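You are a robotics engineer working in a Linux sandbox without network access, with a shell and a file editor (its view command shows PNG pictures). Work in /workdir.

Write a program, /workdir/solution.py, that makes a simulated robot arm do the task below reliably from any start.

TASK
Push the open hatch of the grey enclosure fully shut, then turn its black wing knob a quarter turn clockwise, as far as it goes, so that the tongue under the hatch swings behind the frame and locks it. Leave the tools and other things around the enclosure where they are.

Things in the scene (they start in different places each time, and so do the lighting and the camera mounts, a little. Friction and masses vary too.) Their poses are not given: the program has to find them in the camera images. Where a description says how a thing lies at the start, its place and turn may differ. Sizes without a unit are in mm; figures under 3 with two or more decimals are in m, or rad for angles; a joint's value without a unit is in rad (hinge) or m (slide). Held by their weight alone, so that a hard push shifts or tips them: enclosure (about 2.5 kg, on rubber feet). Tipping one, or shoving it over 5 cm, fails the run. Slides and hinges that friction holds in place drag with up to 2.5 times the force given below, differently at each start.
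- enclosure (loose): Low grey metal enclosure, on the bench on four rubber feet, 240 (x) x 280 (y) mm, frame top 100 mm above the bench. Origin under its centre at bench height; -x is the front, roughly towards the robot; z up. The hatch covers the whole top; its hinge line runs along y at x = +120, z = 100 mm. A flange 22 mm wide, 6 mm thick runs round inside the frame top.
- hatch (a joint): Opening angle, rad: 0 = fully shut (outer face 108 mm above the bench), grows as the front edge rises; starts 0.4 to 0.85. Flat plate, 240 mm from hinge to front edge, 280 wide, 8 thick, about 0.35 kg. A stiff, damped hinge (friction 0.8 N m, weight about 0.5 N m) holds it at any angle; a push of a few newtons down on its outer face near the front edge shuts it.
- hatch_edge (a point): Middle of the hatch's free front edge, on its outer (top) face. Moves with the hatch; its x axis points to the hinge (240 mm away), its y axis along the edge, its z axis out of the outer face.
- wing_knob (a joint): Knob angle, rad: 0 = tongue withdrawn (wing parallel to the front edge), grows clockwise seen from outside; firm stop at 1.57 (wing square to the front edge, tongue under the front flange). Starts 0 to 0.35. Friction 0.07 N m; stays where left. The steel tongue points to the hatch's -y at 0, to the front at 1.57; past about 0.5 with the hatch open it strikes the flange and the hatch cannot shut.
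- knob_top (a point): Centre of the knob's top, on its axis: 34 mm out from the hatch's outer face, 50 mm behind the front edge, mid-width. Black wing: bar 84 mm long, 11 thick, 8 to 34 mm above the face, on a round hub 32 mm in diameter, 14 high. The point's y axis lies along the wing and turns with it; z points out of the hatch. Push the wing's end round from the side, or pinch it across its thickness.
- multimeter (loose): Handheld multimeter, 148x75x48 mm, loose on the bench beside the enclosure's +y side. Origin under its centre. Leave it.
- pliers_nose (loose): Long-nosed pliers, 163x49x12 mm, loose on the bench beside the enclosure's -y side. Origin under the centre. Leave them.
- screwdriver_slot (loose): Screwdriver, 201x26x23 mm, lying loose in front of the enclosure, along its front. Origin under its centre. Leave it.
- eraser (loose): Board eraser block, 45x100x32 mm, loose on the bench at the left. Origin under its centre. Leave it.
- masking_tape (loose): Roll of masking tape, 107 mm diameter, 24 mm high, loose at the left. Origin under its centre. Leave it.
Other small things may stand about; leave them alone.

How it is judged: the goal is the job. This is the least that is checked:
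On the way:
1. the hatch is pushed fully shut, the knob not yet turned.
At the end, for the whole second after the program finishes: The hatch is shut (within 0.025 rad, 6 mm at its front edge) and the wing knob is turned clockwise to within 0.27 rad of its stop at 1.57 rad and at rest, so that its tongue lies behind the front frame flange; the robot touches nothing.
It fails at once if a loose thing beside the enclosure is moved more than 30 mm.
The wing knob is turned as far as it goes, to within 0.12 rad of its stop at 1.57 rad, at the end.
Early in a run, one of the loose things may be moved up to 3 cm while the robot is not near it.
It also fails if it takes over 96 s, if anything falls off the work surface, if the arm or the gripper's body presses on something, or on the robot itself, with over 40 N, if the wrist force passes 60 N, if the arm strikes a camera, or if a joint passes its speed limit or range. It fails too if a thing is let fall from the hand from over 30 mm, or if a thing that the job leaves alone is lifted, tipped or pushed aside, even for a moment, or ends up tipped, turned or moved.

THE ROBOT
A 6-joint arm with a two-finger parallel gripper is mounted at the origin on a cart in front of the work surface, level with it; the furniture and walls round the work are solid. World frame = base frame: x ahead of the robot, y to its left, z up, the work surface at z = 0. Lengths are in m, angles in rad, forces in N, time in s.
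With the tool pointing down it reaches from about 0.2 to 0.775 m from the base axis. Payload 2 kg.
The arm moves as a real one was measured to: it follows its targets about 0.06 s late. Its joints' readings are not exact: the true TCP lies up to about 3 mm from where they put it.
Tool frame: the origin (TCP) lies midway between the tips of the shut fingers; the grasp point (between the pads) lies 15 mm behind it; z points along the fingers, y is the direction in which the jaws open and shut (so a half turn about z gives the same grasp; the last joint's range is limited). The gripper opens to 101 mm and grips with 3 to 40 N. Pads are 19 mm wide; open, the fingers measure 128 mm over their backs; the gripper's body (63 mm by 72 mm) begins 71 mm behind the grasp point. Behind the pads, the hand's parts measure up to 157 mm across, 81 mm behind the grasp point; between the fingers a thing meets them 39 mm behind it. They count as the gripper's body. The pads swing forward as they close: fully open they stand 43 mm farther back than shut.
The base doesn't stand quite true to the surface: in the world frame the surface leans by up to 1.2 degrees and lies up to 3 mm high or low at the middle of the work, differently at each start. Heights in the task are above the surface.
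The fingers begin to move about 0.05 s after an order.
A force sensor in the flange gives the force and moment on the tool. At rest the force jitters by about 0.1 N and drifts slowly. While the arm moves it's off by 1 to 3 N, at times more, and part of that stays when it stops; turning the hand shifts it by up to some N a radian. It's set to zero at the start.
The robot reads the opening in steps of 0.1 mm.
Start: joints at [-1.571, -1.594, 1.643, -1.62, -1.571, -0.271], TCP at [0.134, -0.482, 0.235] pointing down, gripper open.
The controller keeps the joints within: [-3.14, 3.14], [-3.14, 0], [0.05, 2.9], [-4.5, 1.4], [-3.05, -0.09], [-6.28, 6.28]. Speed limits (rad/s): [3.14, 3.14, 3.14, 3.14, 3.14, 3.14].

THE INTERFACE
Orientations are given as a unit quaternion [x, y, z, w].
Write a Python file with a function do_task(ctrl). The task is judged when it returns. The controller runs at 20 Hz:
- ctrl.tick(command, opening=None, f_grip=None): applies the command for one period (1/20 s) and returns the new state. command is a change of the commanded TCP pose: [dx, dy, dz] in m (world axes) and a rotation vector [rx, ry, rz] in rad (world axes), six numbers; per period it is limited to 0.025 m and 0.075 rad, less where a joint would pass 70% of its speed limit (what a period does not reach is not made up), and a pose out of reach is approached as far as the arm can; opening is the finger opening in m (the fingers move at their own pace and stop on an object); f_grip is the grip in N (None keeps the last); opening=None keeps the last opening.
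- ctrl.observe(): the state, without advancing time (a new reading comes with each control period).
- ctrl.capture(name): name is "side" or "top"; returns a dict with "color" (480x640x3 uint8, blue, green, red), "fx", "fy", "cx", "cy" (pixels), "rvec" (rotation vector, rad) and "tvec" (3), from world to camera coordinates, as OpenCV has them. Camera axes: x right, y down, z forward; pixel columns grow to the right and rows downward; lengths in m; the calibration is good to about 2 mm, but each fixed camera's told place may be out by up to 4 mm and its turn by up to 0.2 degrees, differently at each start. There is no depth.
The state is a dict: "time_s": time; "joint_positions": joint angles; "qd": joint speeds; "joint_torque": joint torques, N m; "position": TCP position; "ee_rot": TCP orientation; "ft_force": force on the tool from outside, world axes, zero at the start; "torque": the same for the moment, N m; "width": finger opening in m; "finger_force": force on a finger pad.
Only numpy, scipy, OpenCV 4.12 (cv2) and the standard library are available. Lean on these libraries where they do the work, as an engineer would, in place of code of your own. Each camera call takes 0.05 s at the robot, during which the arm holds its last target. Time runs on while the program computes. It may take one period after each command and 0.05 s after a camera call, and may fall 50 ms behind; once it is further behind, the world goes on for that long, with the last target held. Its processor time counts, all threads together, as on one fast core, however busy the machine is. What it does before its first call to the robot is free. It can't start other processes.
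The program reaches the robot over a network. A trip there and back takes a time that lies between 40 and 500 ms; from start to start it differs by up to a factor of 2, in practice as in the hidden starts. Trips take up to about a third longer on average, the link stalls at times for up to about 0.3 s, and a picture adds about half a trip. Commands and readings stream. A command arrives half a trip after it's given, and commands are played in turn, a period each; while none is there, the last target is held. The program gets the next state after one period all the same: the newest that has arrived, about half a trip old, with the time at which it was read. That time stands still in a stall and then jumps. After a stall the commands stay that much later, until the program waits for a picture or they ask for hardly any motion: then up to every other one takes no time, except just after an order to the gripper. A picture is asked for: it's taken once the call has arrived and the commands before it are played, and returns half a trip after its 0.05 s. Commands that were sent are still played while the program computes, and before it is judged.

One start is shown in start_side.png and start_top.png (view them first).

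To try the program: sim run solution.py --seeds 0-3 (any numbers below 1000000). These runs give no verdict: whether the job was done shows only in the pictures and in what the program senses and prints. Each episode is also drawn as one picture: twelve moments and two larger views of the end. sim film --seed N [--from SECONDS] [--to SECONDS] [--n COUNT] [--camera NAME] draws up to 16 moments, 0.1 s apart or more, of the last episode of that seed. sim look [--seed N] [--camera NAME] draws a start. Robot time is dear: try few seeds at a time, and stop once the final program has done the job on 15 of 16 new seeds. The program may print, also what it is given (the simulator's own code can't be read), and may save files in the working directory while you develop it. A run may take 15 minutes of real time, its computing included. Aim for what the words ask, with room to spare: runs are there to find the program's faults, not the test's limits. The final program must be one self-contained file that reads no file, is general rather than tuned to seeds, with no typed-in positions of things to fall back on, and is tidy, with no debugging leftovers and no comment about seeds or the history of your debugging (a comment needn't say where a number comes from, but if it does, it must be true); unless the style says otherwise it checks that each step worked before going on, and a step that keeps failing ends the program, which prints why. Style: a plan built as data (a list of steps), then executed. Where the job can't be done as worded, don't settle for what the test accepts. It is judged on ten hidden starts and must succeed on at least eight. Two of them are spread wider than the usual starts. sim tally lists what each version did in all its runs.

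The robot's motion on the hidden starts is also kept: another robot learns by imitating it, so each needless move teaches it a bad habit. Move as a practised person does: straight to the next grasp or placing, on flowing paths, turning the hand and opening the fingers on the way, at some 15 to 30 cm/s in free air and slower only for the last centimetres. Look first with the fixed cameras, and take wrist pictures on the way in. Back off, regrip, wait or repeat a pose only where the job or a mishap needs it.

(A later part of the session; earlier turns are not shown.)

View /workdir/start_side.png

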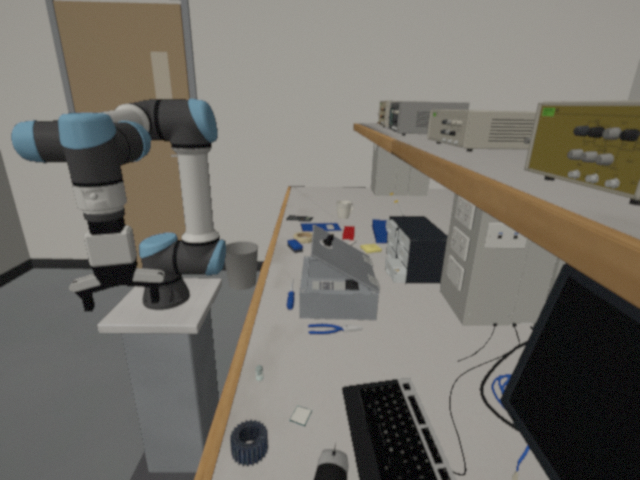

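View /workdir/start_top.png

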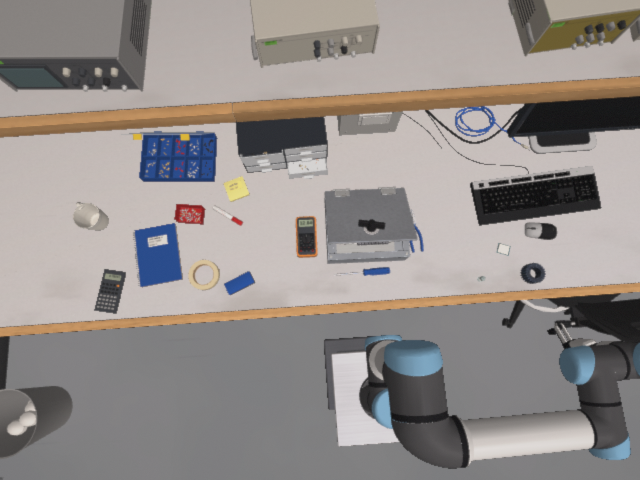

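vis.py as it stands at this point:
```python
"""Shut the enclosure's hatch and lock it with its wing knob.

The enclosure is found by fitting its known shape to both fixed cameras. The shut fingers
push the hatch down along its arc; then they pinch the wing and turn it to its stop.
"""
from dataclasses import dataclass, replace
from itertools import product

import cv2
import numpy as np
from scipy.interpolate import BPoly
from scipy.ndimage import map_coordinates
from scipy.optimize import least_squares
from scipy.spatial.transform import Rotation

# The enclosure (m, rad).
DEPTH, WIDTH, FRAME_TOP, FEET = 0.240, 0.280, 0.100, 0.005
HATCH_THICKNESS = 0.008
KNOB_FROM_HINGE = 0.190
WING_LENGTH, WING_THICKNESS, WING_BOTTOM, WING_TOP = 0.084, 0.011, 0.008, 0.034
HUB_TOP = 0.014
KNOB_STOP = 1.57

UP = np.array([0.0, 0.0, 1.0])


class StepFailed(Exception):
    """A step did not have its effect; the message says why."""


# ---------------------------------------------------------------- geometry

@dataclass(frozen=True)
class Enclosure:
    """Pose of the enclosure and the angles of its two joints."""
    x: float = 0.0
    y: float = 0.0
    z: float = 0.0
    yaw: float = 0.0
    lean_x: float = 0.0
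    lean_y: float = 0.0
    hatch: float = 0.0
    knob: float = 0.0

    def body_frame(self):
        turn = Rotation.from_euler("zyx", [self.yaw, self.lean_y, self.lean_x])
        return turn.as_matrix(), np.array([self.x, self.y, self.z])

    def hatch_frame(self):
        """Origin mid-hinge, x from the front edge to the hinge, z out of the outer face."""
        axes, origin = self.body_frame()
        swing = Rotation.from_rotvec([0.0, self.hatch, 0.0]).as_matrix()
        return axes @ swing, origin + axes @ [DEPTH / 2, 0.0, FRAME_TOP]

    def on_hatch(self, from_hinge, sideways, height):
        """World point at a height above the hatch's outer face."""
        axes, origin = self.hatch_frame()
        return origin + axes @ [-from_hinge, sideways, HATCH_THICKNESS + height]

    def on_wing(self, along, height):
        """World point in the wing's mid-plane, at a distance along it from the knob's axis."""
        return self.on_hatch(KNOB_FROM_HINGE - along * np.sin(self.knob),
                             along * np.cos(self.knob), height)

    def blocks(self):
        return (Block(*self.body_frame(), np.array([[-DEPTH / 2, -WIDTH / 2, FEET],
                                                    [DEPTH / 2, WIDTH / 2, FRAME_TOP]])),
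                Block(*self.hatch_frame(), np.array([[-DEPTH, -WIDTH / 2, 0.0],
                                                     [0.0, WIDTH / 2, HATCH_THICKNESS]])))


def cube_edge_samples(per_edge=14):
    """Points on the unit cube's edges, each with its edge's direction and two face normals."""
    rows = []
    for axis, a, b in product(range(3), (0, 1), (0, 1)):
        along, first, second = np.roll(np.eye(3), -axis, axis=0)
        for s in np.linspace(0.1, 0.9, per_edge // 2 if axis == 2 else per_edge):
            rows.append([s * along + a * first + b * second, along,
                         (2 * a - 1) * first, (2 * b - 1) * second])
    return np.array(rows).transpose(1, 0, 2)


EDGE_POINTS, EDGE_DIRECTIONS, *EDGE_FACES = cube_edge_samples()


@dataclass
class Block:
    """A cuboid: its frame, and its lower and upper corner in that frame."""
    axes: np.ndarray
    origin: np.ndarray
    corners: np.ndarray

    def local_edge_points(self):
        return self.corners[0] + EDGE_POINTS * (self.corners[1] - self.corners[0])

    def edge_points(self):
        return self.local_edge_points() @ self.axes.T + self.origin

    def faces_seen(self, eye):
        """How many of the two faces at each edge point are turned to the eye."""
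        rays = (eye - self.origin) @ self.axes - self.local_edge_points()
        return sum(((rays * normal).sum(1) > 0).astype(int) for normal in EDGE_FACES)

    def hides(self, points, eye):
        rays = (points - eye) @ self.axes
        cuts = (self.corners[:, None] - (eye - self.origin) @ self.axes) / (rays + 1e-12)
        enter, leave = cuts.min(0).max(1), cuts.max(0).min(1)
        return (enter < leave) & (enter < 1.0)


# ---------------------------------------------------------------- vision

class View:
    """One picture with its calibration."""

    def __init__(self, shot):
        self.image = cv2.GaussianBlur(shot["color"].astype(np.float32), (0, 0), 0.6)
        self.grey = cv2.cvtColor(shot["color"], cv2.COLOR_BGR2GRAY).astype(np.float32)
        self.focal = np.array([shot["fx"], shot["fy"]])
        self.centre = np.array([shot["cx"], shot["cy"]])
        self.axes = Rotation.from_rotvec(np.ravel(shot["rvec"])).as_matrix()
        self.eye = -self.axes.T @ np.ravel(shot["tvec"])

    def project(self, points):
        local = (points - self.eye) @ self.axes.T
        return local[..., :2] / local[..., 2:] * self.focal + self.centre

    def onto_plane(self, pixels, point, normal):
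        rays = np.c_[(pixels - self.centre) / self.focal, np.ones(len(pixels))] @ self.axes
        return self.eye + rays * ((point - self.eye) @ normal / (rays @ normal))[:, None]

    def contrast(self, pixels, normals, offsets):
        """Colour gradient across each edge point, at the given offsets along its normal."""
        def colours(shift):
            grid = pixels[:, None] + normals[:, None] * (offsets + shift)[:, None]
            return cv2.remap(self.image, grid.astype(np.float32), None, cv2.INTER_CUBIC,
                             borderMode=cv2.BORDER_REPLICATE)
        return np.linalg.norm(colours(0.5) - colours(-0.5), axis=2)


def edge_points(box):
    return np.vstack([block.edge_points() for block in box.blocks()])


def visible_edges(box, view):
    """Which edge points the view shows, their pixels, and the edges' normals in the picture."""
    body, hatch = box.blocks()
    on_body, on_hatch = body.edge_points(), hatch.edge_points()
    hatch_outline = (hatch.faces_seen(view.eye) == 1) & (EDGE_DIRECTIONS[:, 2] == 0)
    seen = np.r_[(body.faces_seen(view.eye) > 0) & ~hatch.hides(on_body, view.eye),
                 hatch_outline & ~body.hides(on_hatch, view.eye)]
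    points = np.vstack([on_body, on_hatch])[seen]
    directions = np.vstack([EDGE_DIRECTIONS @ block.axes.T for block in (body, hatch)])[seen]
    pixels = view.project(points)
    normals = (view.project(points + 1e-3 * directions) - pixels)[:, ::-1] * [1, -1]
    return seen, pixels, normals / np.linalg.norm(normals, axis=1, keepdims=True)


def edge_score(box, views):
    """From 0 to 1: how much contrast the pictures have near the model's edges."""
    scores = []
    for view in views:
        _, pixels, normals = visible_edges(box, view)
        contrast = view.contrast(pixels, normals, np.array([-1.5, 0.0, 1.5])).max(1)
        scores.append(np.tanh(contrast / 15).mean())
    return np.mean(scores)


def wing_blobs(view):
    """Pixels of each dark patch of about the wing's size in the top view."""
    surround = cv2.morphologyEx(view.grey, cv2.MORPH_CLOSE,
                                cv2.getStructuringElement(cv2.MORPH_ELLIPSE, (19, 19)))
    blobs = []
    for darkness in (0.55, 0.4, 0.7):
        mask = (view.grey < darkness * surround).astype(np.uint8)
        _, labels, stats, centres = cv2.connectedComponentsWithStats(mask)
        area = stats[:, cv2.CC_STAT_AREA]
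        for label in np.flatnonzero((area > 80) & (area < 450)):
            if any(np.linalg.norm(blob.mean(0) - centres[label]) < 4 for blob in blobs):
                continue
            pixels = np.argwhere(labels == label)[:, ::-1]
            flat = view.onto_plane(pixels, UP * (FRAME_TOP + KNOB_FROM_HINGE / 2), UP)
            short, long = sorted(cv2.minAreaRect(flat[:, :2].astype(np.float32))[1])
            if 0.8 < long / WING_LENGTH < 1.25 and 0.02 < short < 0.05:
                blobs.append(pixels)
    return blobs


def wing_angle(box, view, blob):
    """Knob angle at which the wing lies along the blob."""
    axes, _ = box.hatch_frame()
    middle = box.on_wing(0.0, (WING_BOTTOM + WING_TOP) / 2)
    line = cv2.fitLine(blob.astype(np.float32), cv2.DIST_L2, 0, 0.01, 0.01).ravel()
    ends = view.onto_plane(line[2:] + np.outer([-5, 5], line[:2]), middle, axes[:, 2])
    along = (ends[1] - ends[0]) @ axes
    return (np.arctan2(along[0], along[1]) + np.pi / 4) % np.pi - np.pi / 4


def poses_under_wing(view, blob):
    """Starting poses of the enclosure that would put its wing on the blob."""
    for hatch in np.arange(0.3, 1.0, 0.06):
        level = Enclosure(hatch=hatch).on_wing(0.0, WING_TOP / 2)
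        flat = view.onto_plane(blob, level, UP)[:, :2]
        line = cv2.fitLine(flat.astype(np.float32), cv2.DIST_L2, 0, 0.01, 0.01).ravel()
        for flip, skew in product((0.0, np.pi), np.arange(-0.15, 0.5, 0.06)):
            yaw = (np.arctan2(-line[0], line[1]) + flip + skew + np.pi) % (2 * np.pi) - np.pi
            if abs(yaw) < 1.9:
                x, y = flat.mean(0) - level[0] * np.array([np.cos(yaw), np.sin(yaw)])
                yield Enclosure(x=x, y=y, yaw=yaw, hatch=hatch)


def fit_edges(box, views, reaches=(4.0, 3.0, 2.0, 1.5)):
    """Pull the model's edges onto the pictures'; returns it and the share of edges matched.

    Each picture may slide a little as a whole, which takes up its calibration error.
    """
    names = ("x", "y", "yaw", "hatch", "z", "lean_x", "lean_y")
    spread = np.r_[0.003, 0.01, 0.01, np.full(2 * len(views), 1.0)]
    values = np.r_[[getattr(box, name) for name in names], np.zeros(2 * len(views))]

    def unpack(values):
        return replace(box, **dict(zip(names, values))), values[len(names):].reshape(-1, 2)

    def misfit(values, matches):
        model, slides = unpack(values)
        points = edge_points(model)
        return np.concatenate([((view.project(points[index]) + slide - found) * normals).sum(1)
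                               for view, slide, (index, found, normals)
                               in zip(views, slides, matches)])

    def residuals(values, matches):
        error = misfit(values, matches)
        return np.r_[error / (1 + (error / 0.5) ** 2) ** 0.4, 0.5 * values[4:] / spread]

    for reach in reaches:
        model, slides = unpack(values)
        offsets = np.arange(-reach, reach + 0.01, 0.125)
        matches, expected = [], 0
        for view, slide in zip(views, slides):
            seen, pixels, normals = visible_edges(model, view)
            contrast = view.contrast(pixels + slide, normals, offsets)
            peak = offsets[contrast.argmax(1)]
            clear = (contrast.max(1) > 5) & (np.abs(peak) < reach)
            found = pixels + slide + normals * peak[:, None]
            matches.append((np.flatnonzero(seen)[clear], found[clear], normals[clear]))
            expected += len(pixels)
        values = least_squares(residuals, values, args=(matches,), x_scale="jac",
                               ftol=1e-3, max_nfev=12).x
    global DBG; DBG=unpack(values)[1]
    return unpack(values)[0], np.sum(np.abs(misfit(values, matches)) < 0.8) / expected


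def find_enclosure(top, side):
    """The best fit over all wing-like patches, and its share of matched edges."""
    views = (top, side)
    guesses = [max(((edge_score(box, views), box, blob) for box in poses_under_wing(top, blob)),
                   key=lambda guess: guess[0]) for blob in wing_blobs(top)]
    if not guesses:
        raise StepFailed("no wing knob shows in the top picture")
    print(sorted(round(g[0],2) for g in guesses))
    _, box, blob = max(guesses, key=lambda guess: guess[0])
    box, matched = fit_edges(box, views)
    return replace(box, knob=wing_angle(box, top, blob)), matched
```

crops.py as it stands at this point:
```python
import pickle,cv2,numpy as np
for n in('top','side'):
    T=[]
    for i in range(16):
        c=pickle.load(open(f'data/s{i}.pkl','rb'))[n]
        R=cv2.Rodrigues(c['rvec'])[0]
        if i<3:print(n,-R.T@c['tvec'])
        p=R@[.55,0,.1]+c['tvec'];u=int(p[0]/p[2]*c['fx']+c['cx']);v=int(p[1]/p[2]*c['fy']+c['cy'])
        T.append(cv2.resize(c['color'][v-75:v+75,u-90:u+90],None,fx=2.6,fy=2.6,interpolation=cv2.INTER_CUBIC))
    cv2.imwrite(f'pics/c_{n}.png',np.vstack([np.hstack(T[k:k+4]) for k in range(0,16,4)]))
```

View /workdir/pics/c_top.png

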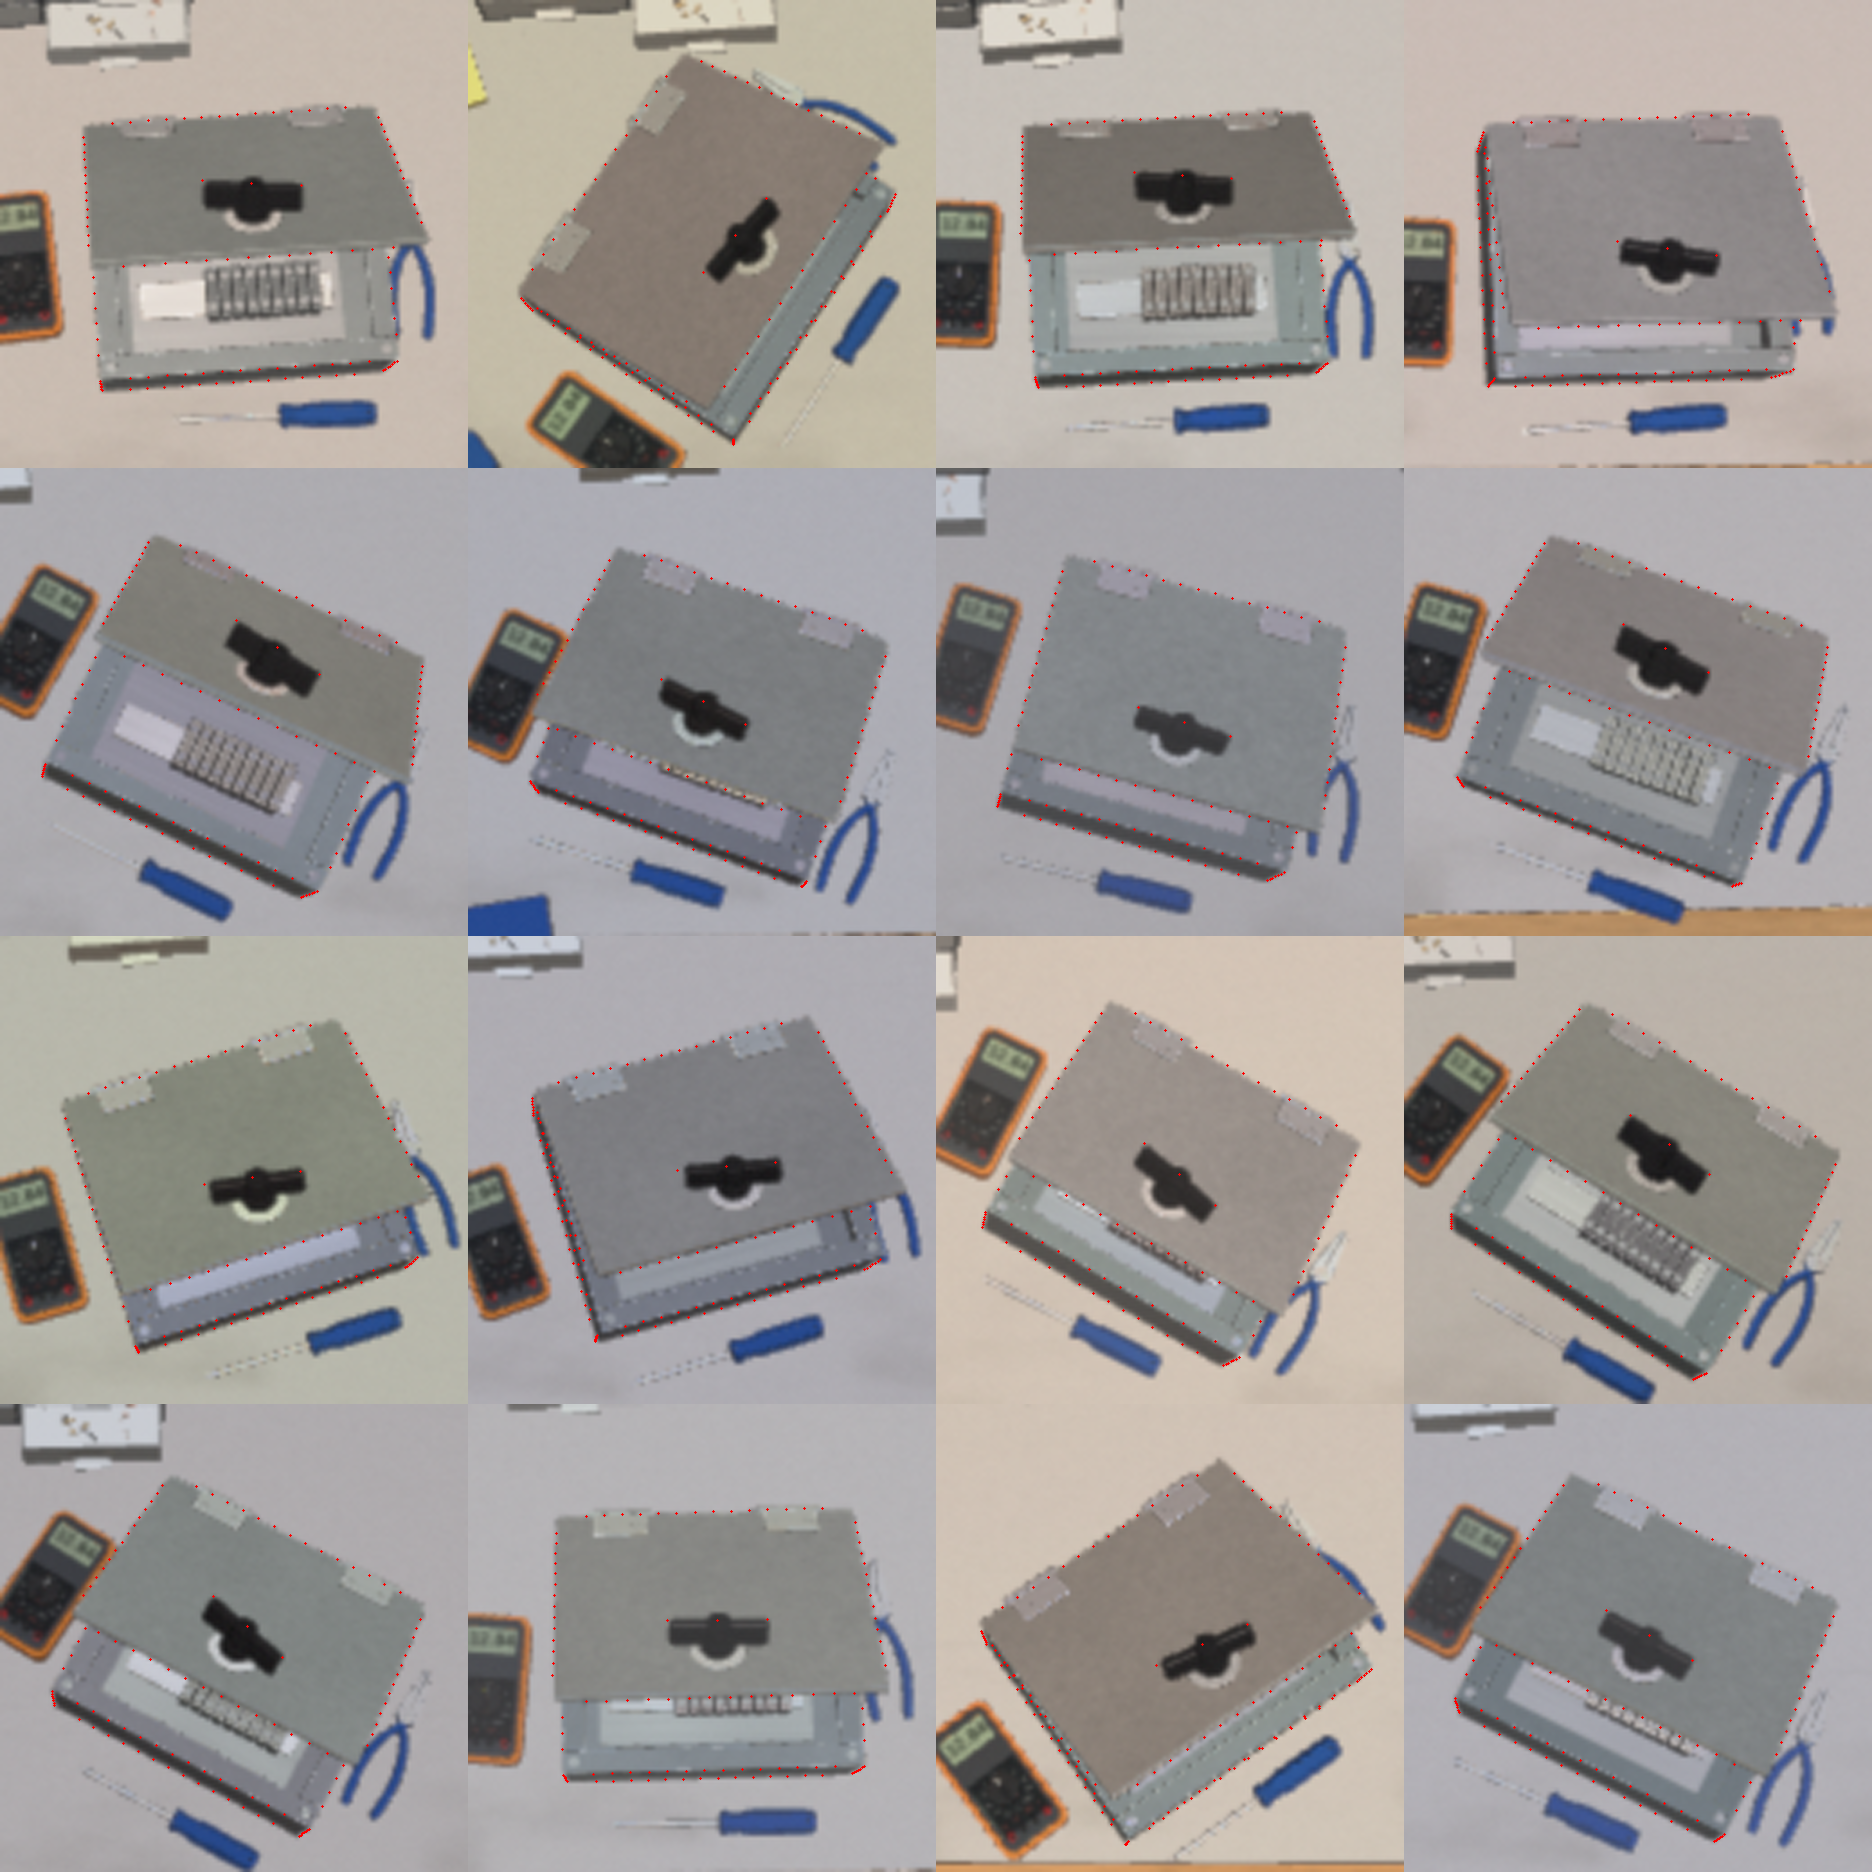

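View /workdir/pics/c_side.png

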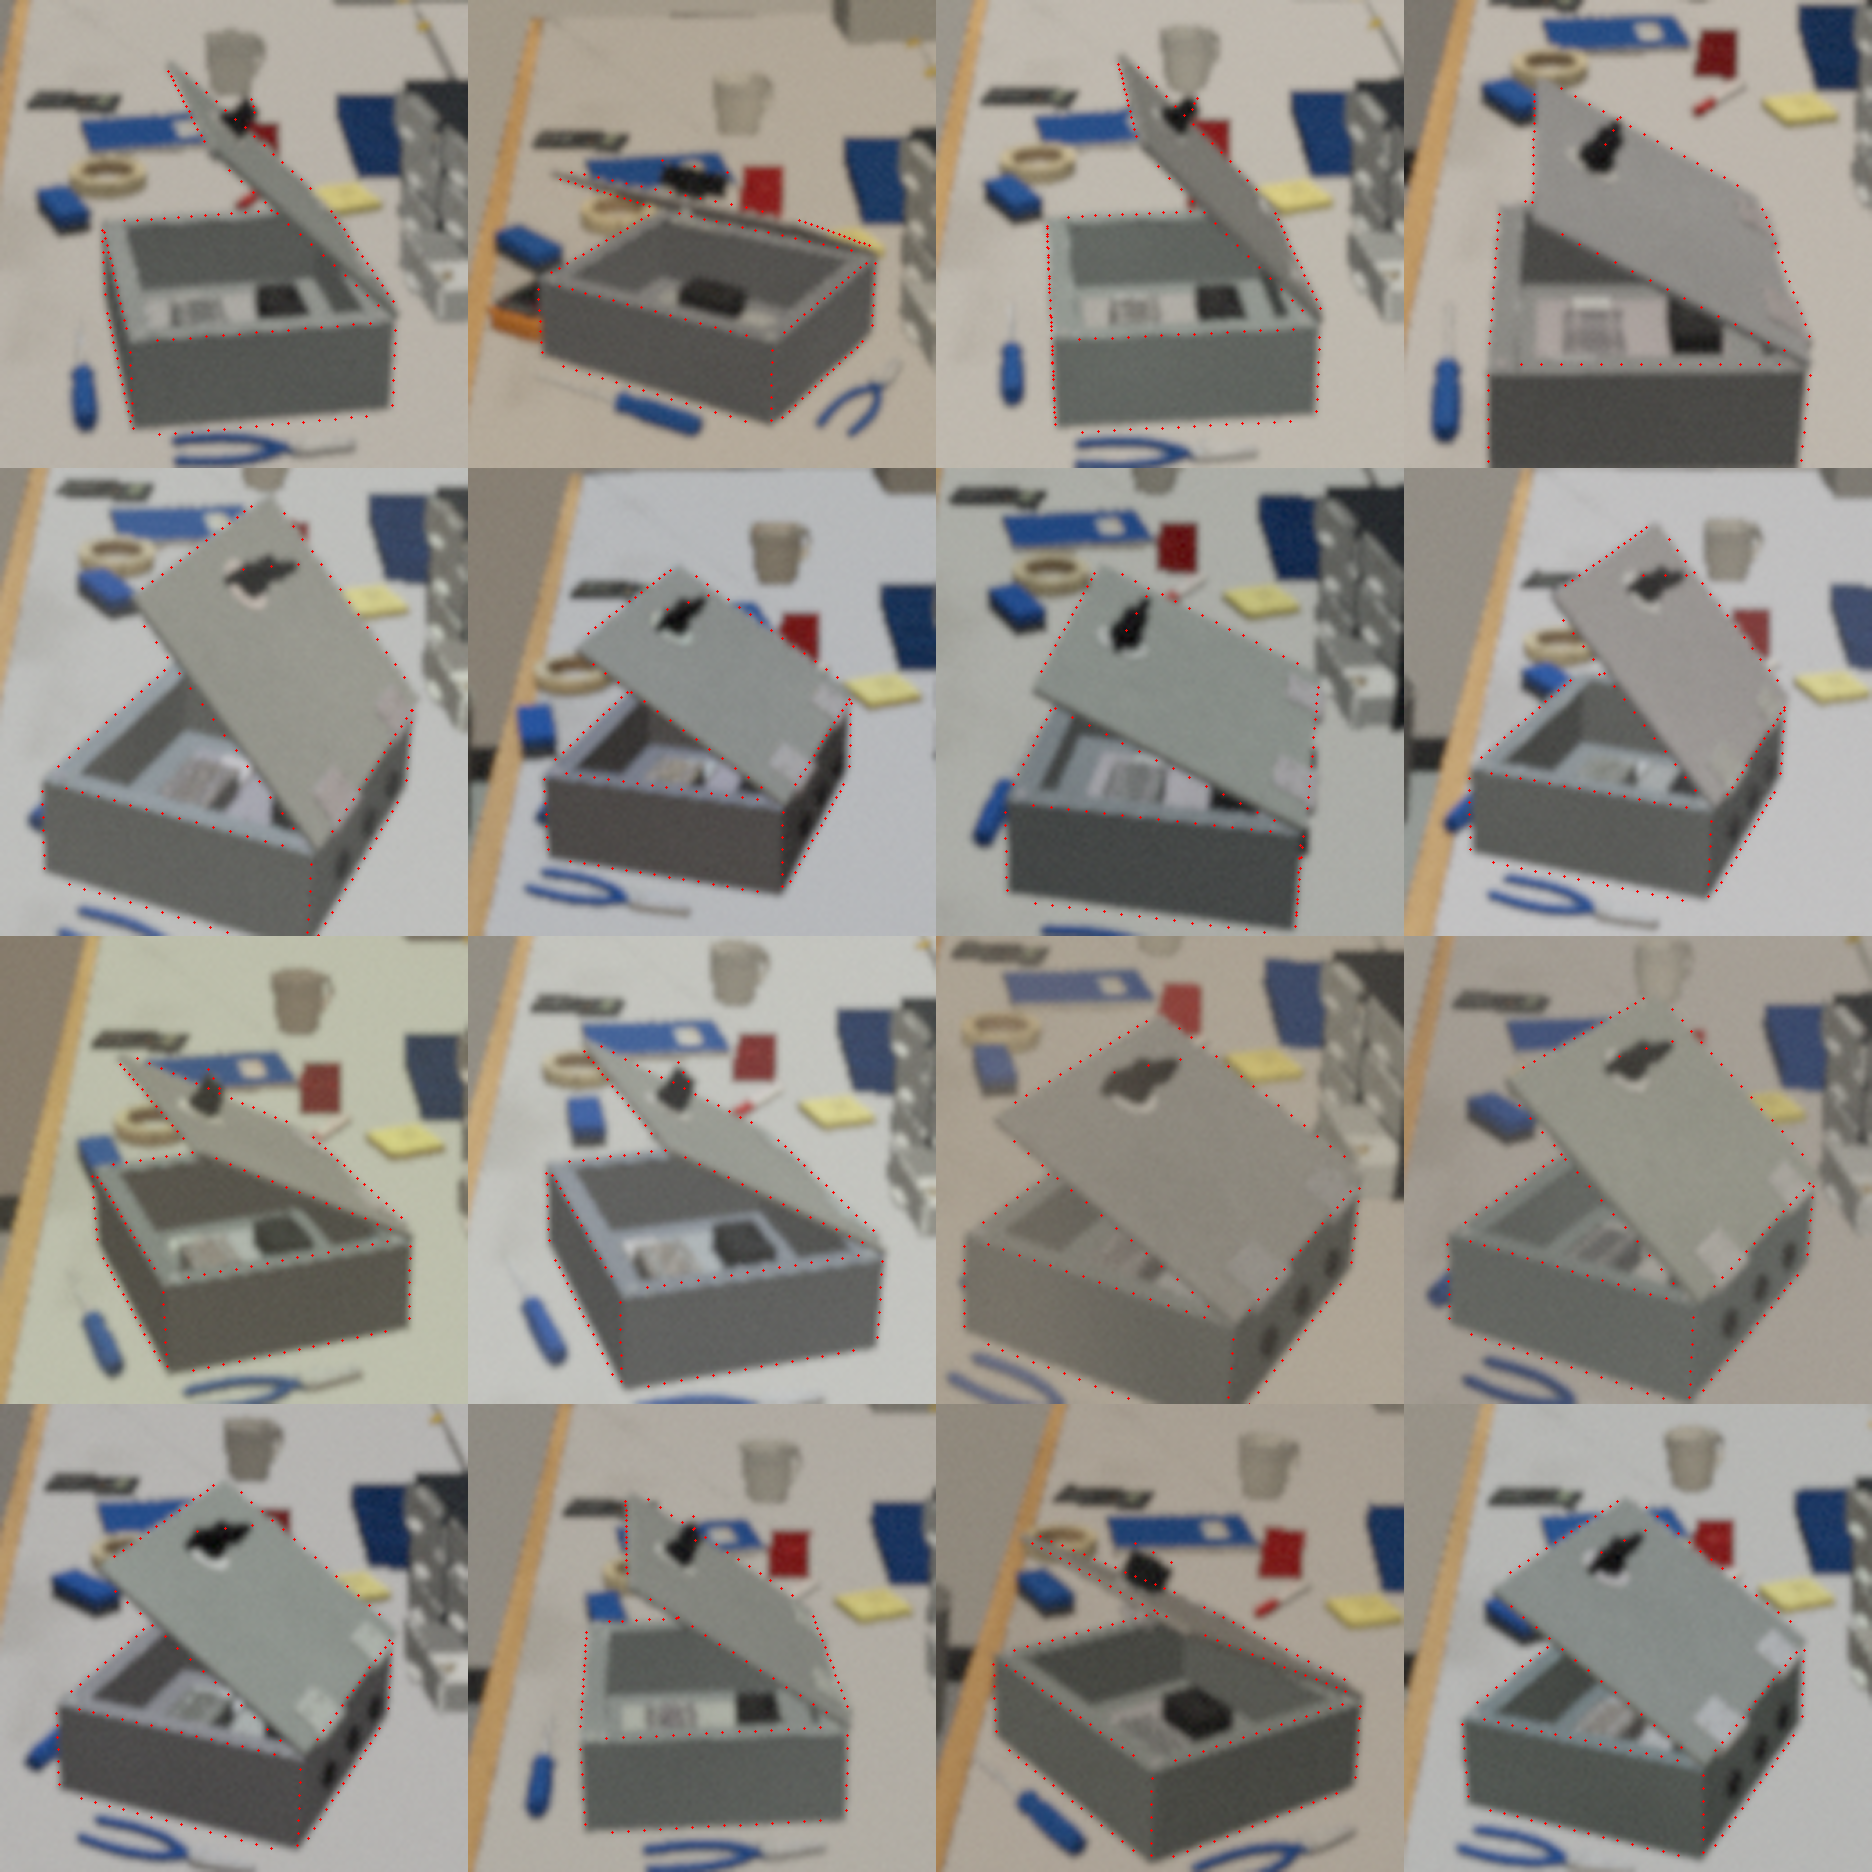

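```bash
cd /workdir; python3 - <<'E'
s=open('vis.py').read()
s=s.replace("""            if 0.8 < long / WING_LENGTH < 1.25 and 0.02 < short < 0.05:""","""            in_reach = flat[0, 0] > 0.2 and np.hypot(*flat[0, :2]) < 0.8
            if in_reach and 0.8 < long / WING_LENGTH < 1.25 and 0.02 < short < 0.05:""")
s=s.replace("    print(sorted(round(g[0],2) for g in guesses))\n","")
open('vis.py','w').write(s)
import pickle,vis,time
from vis import *
D=[]
for i in range(16):
    d=pickle.load(open(f'data/s{i}.pkl','rb'));V=[View(d['top']),View(d['side'])];t=time.process_time()
    b=find_enclosure(*V)[0];D.append((V,b));t=time.process_time()-t
    B=wing_blobs(V[0]);k=min(B,key=lambda p:np.linalg.norm(p.mean(0)-V[0].project(b.on_wing(0,.02))))
    print(len(B),round(t,2),len(k),np.round(sorted(cv2.minAreaRect(V[0].onto_plane(k,UP*.195,UP)[:,:2].astype('f4'))[1]),3),np.median(V[0].grey[k[:,1],k[:,0]]))
for f in(.005,.008,.010,.012,.014,.016):
    vis.FEET=f;o=[]
    for V,b in D:
        c,m=fit_edges(b,V);o.append([m,*vis.DBG.ravel(),c.z*1e3,c.lean_x,c.lean_y])
    print(f,np.mean(o,0).round(3),np.std(o,0).round(3))
E
cat > watch.py <<'E'
import cv2,numpy as np
def do_task(ctrl):
    prev=None
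    while ctrl.observe()['time_s']<10:
        im=cv2.GaussianBlur(ctrl.capture('top')['color'],(0,0),1).astype(int)
        if prev is not None:
            m=np.abs(im-prev).max(2)>22
            if m.sum()>5:
                p=np.argwhere(m);print(round(ctrl.observe()['time_s'],2),m.sum(),p.min(0),p.max(0))
        prev=im
E
sim run watch.py --seeds 0-7
```

```text
7 0.91 244 [0.039 0.083] 34.0
6 0.93 191 [0.036 0.081] 33.0
8 1.18 237 [0.04  0.084] 33.0
5 0.56 220 [0.038 0.084] 37.0
6 0.7 242 [0.038 0.083] 34.0
6 0.73 205 [0.038 0.083] 34.0
7 0.9 183 [0.037 0.08 ] 57.0
6 1.09 241 [0.039 0.084] 35.0
5 0.97 201 [0.039 0.082] 35.0
6 0.8 208 [0.036 0.084] 33.0
7 0.98 193 [0.038 0.08 ] 48.0
7 0.82 243 [0.039 0.085] 31.0
7 0.88 207 [0.038 0.083] 29.0
5 0.57 203 [0.038 0.082] 56.0
5 0.68 201 [0.038 0.083] 40.0
6 0.79 204 [0.039 0.08 ] 59.0
0.005 [ 0.711  1.199 -0.118  0.014  0.177 -1.066 -0.002 -0.005] [0.06  0.412 0.649 0.559 0.573 1.388 0.012 0.01 ]
0.008 [ 0.772  1.404 -0.002  0.041  0.306 -1.531  0.003 -0.003] [0.062 0.528 0.682 0.557 0.622 1.673 0.012 0.009]
0.01 [ 0.782  0.92   0.014  0.055  0.312 -1.73   0.004 -0.002] [0.071 0.513 0.671 0.573 0.66  1.575 0.01  0.01 ]
0.012 [ 0.779  0.166 -0.005  0.069  0.281 -1.51   0.002 -0.002] [0.071 0.491 0.646 0.624 0.641 1.697 0.01  0.01 ]
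0.014 [ 7.760e-01 -5.220e-01  2.600e-02  4.100e-02  2.660e-01 -1.061e+00
 -1.000e-03 -2.000e-03] [0.065 0.559 0.655 0.614 0.547 1.574 0.01  0.01 ]
0.016 [ 0.741 -0.579  0.093  0.029  0.262 -0.971 -0.001 -0.003] [0.055 0.549 0.697 0.589 0.555 1.709 0.009 0.01 ]
seed 0: ran (11.57 s)
  peaks (forces smoothed over 0.04 s; joint_speed as a share of its limit): {'wrist_N': 0.02, 'joint_speed': 0.0}
seed 1: ran (12.02 s)
  peaks (forces smoothed over 0.04 s; joint_speed as a share of its limit): {'wrist_N': 0.03, 'joint_speed': 0.0}
seed 2: ran (11.59 s)
  peaks (forces smoothed over 0.04 s; joint_speed as a share of its limit): {'wrist_N': 0.03, 'joint_speed': 0.0}
seed 3: ran (11.73 s)
  peaks (forces smoothed over 0.04 s; joint_speed as a share of its limit): {'wrist_N': 0.03, 'joint_speed': 0.0}
seed 4: ran (11.52 s)
  peaks (forces smoothed over 0.04 s; joint_speed as a share of its limit): {'wrist_N': 0.04, 'joint_speed': 0.0}
seed 5: ran (12.16 s)
  peaks (forces smoothed over 0.04 s; joint_speed as a share of its limit): {'wrist_N': 0.03, 'joint_speed': 0.0}
seed 6: ran (11.97 s)
  peaks (forces smoothed over 0.04 s; joint_speed as a share of its limit): {'wrist_N': 0.03, 'joint_speed': 0.0}
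seed 7: ran (11.82 s)
  peaks (forces smoothed over 0.04 s; joint_speed as a share of its limit): {'wrist_N': 0.03, 'joint_speed': 0.0}
8 run
```

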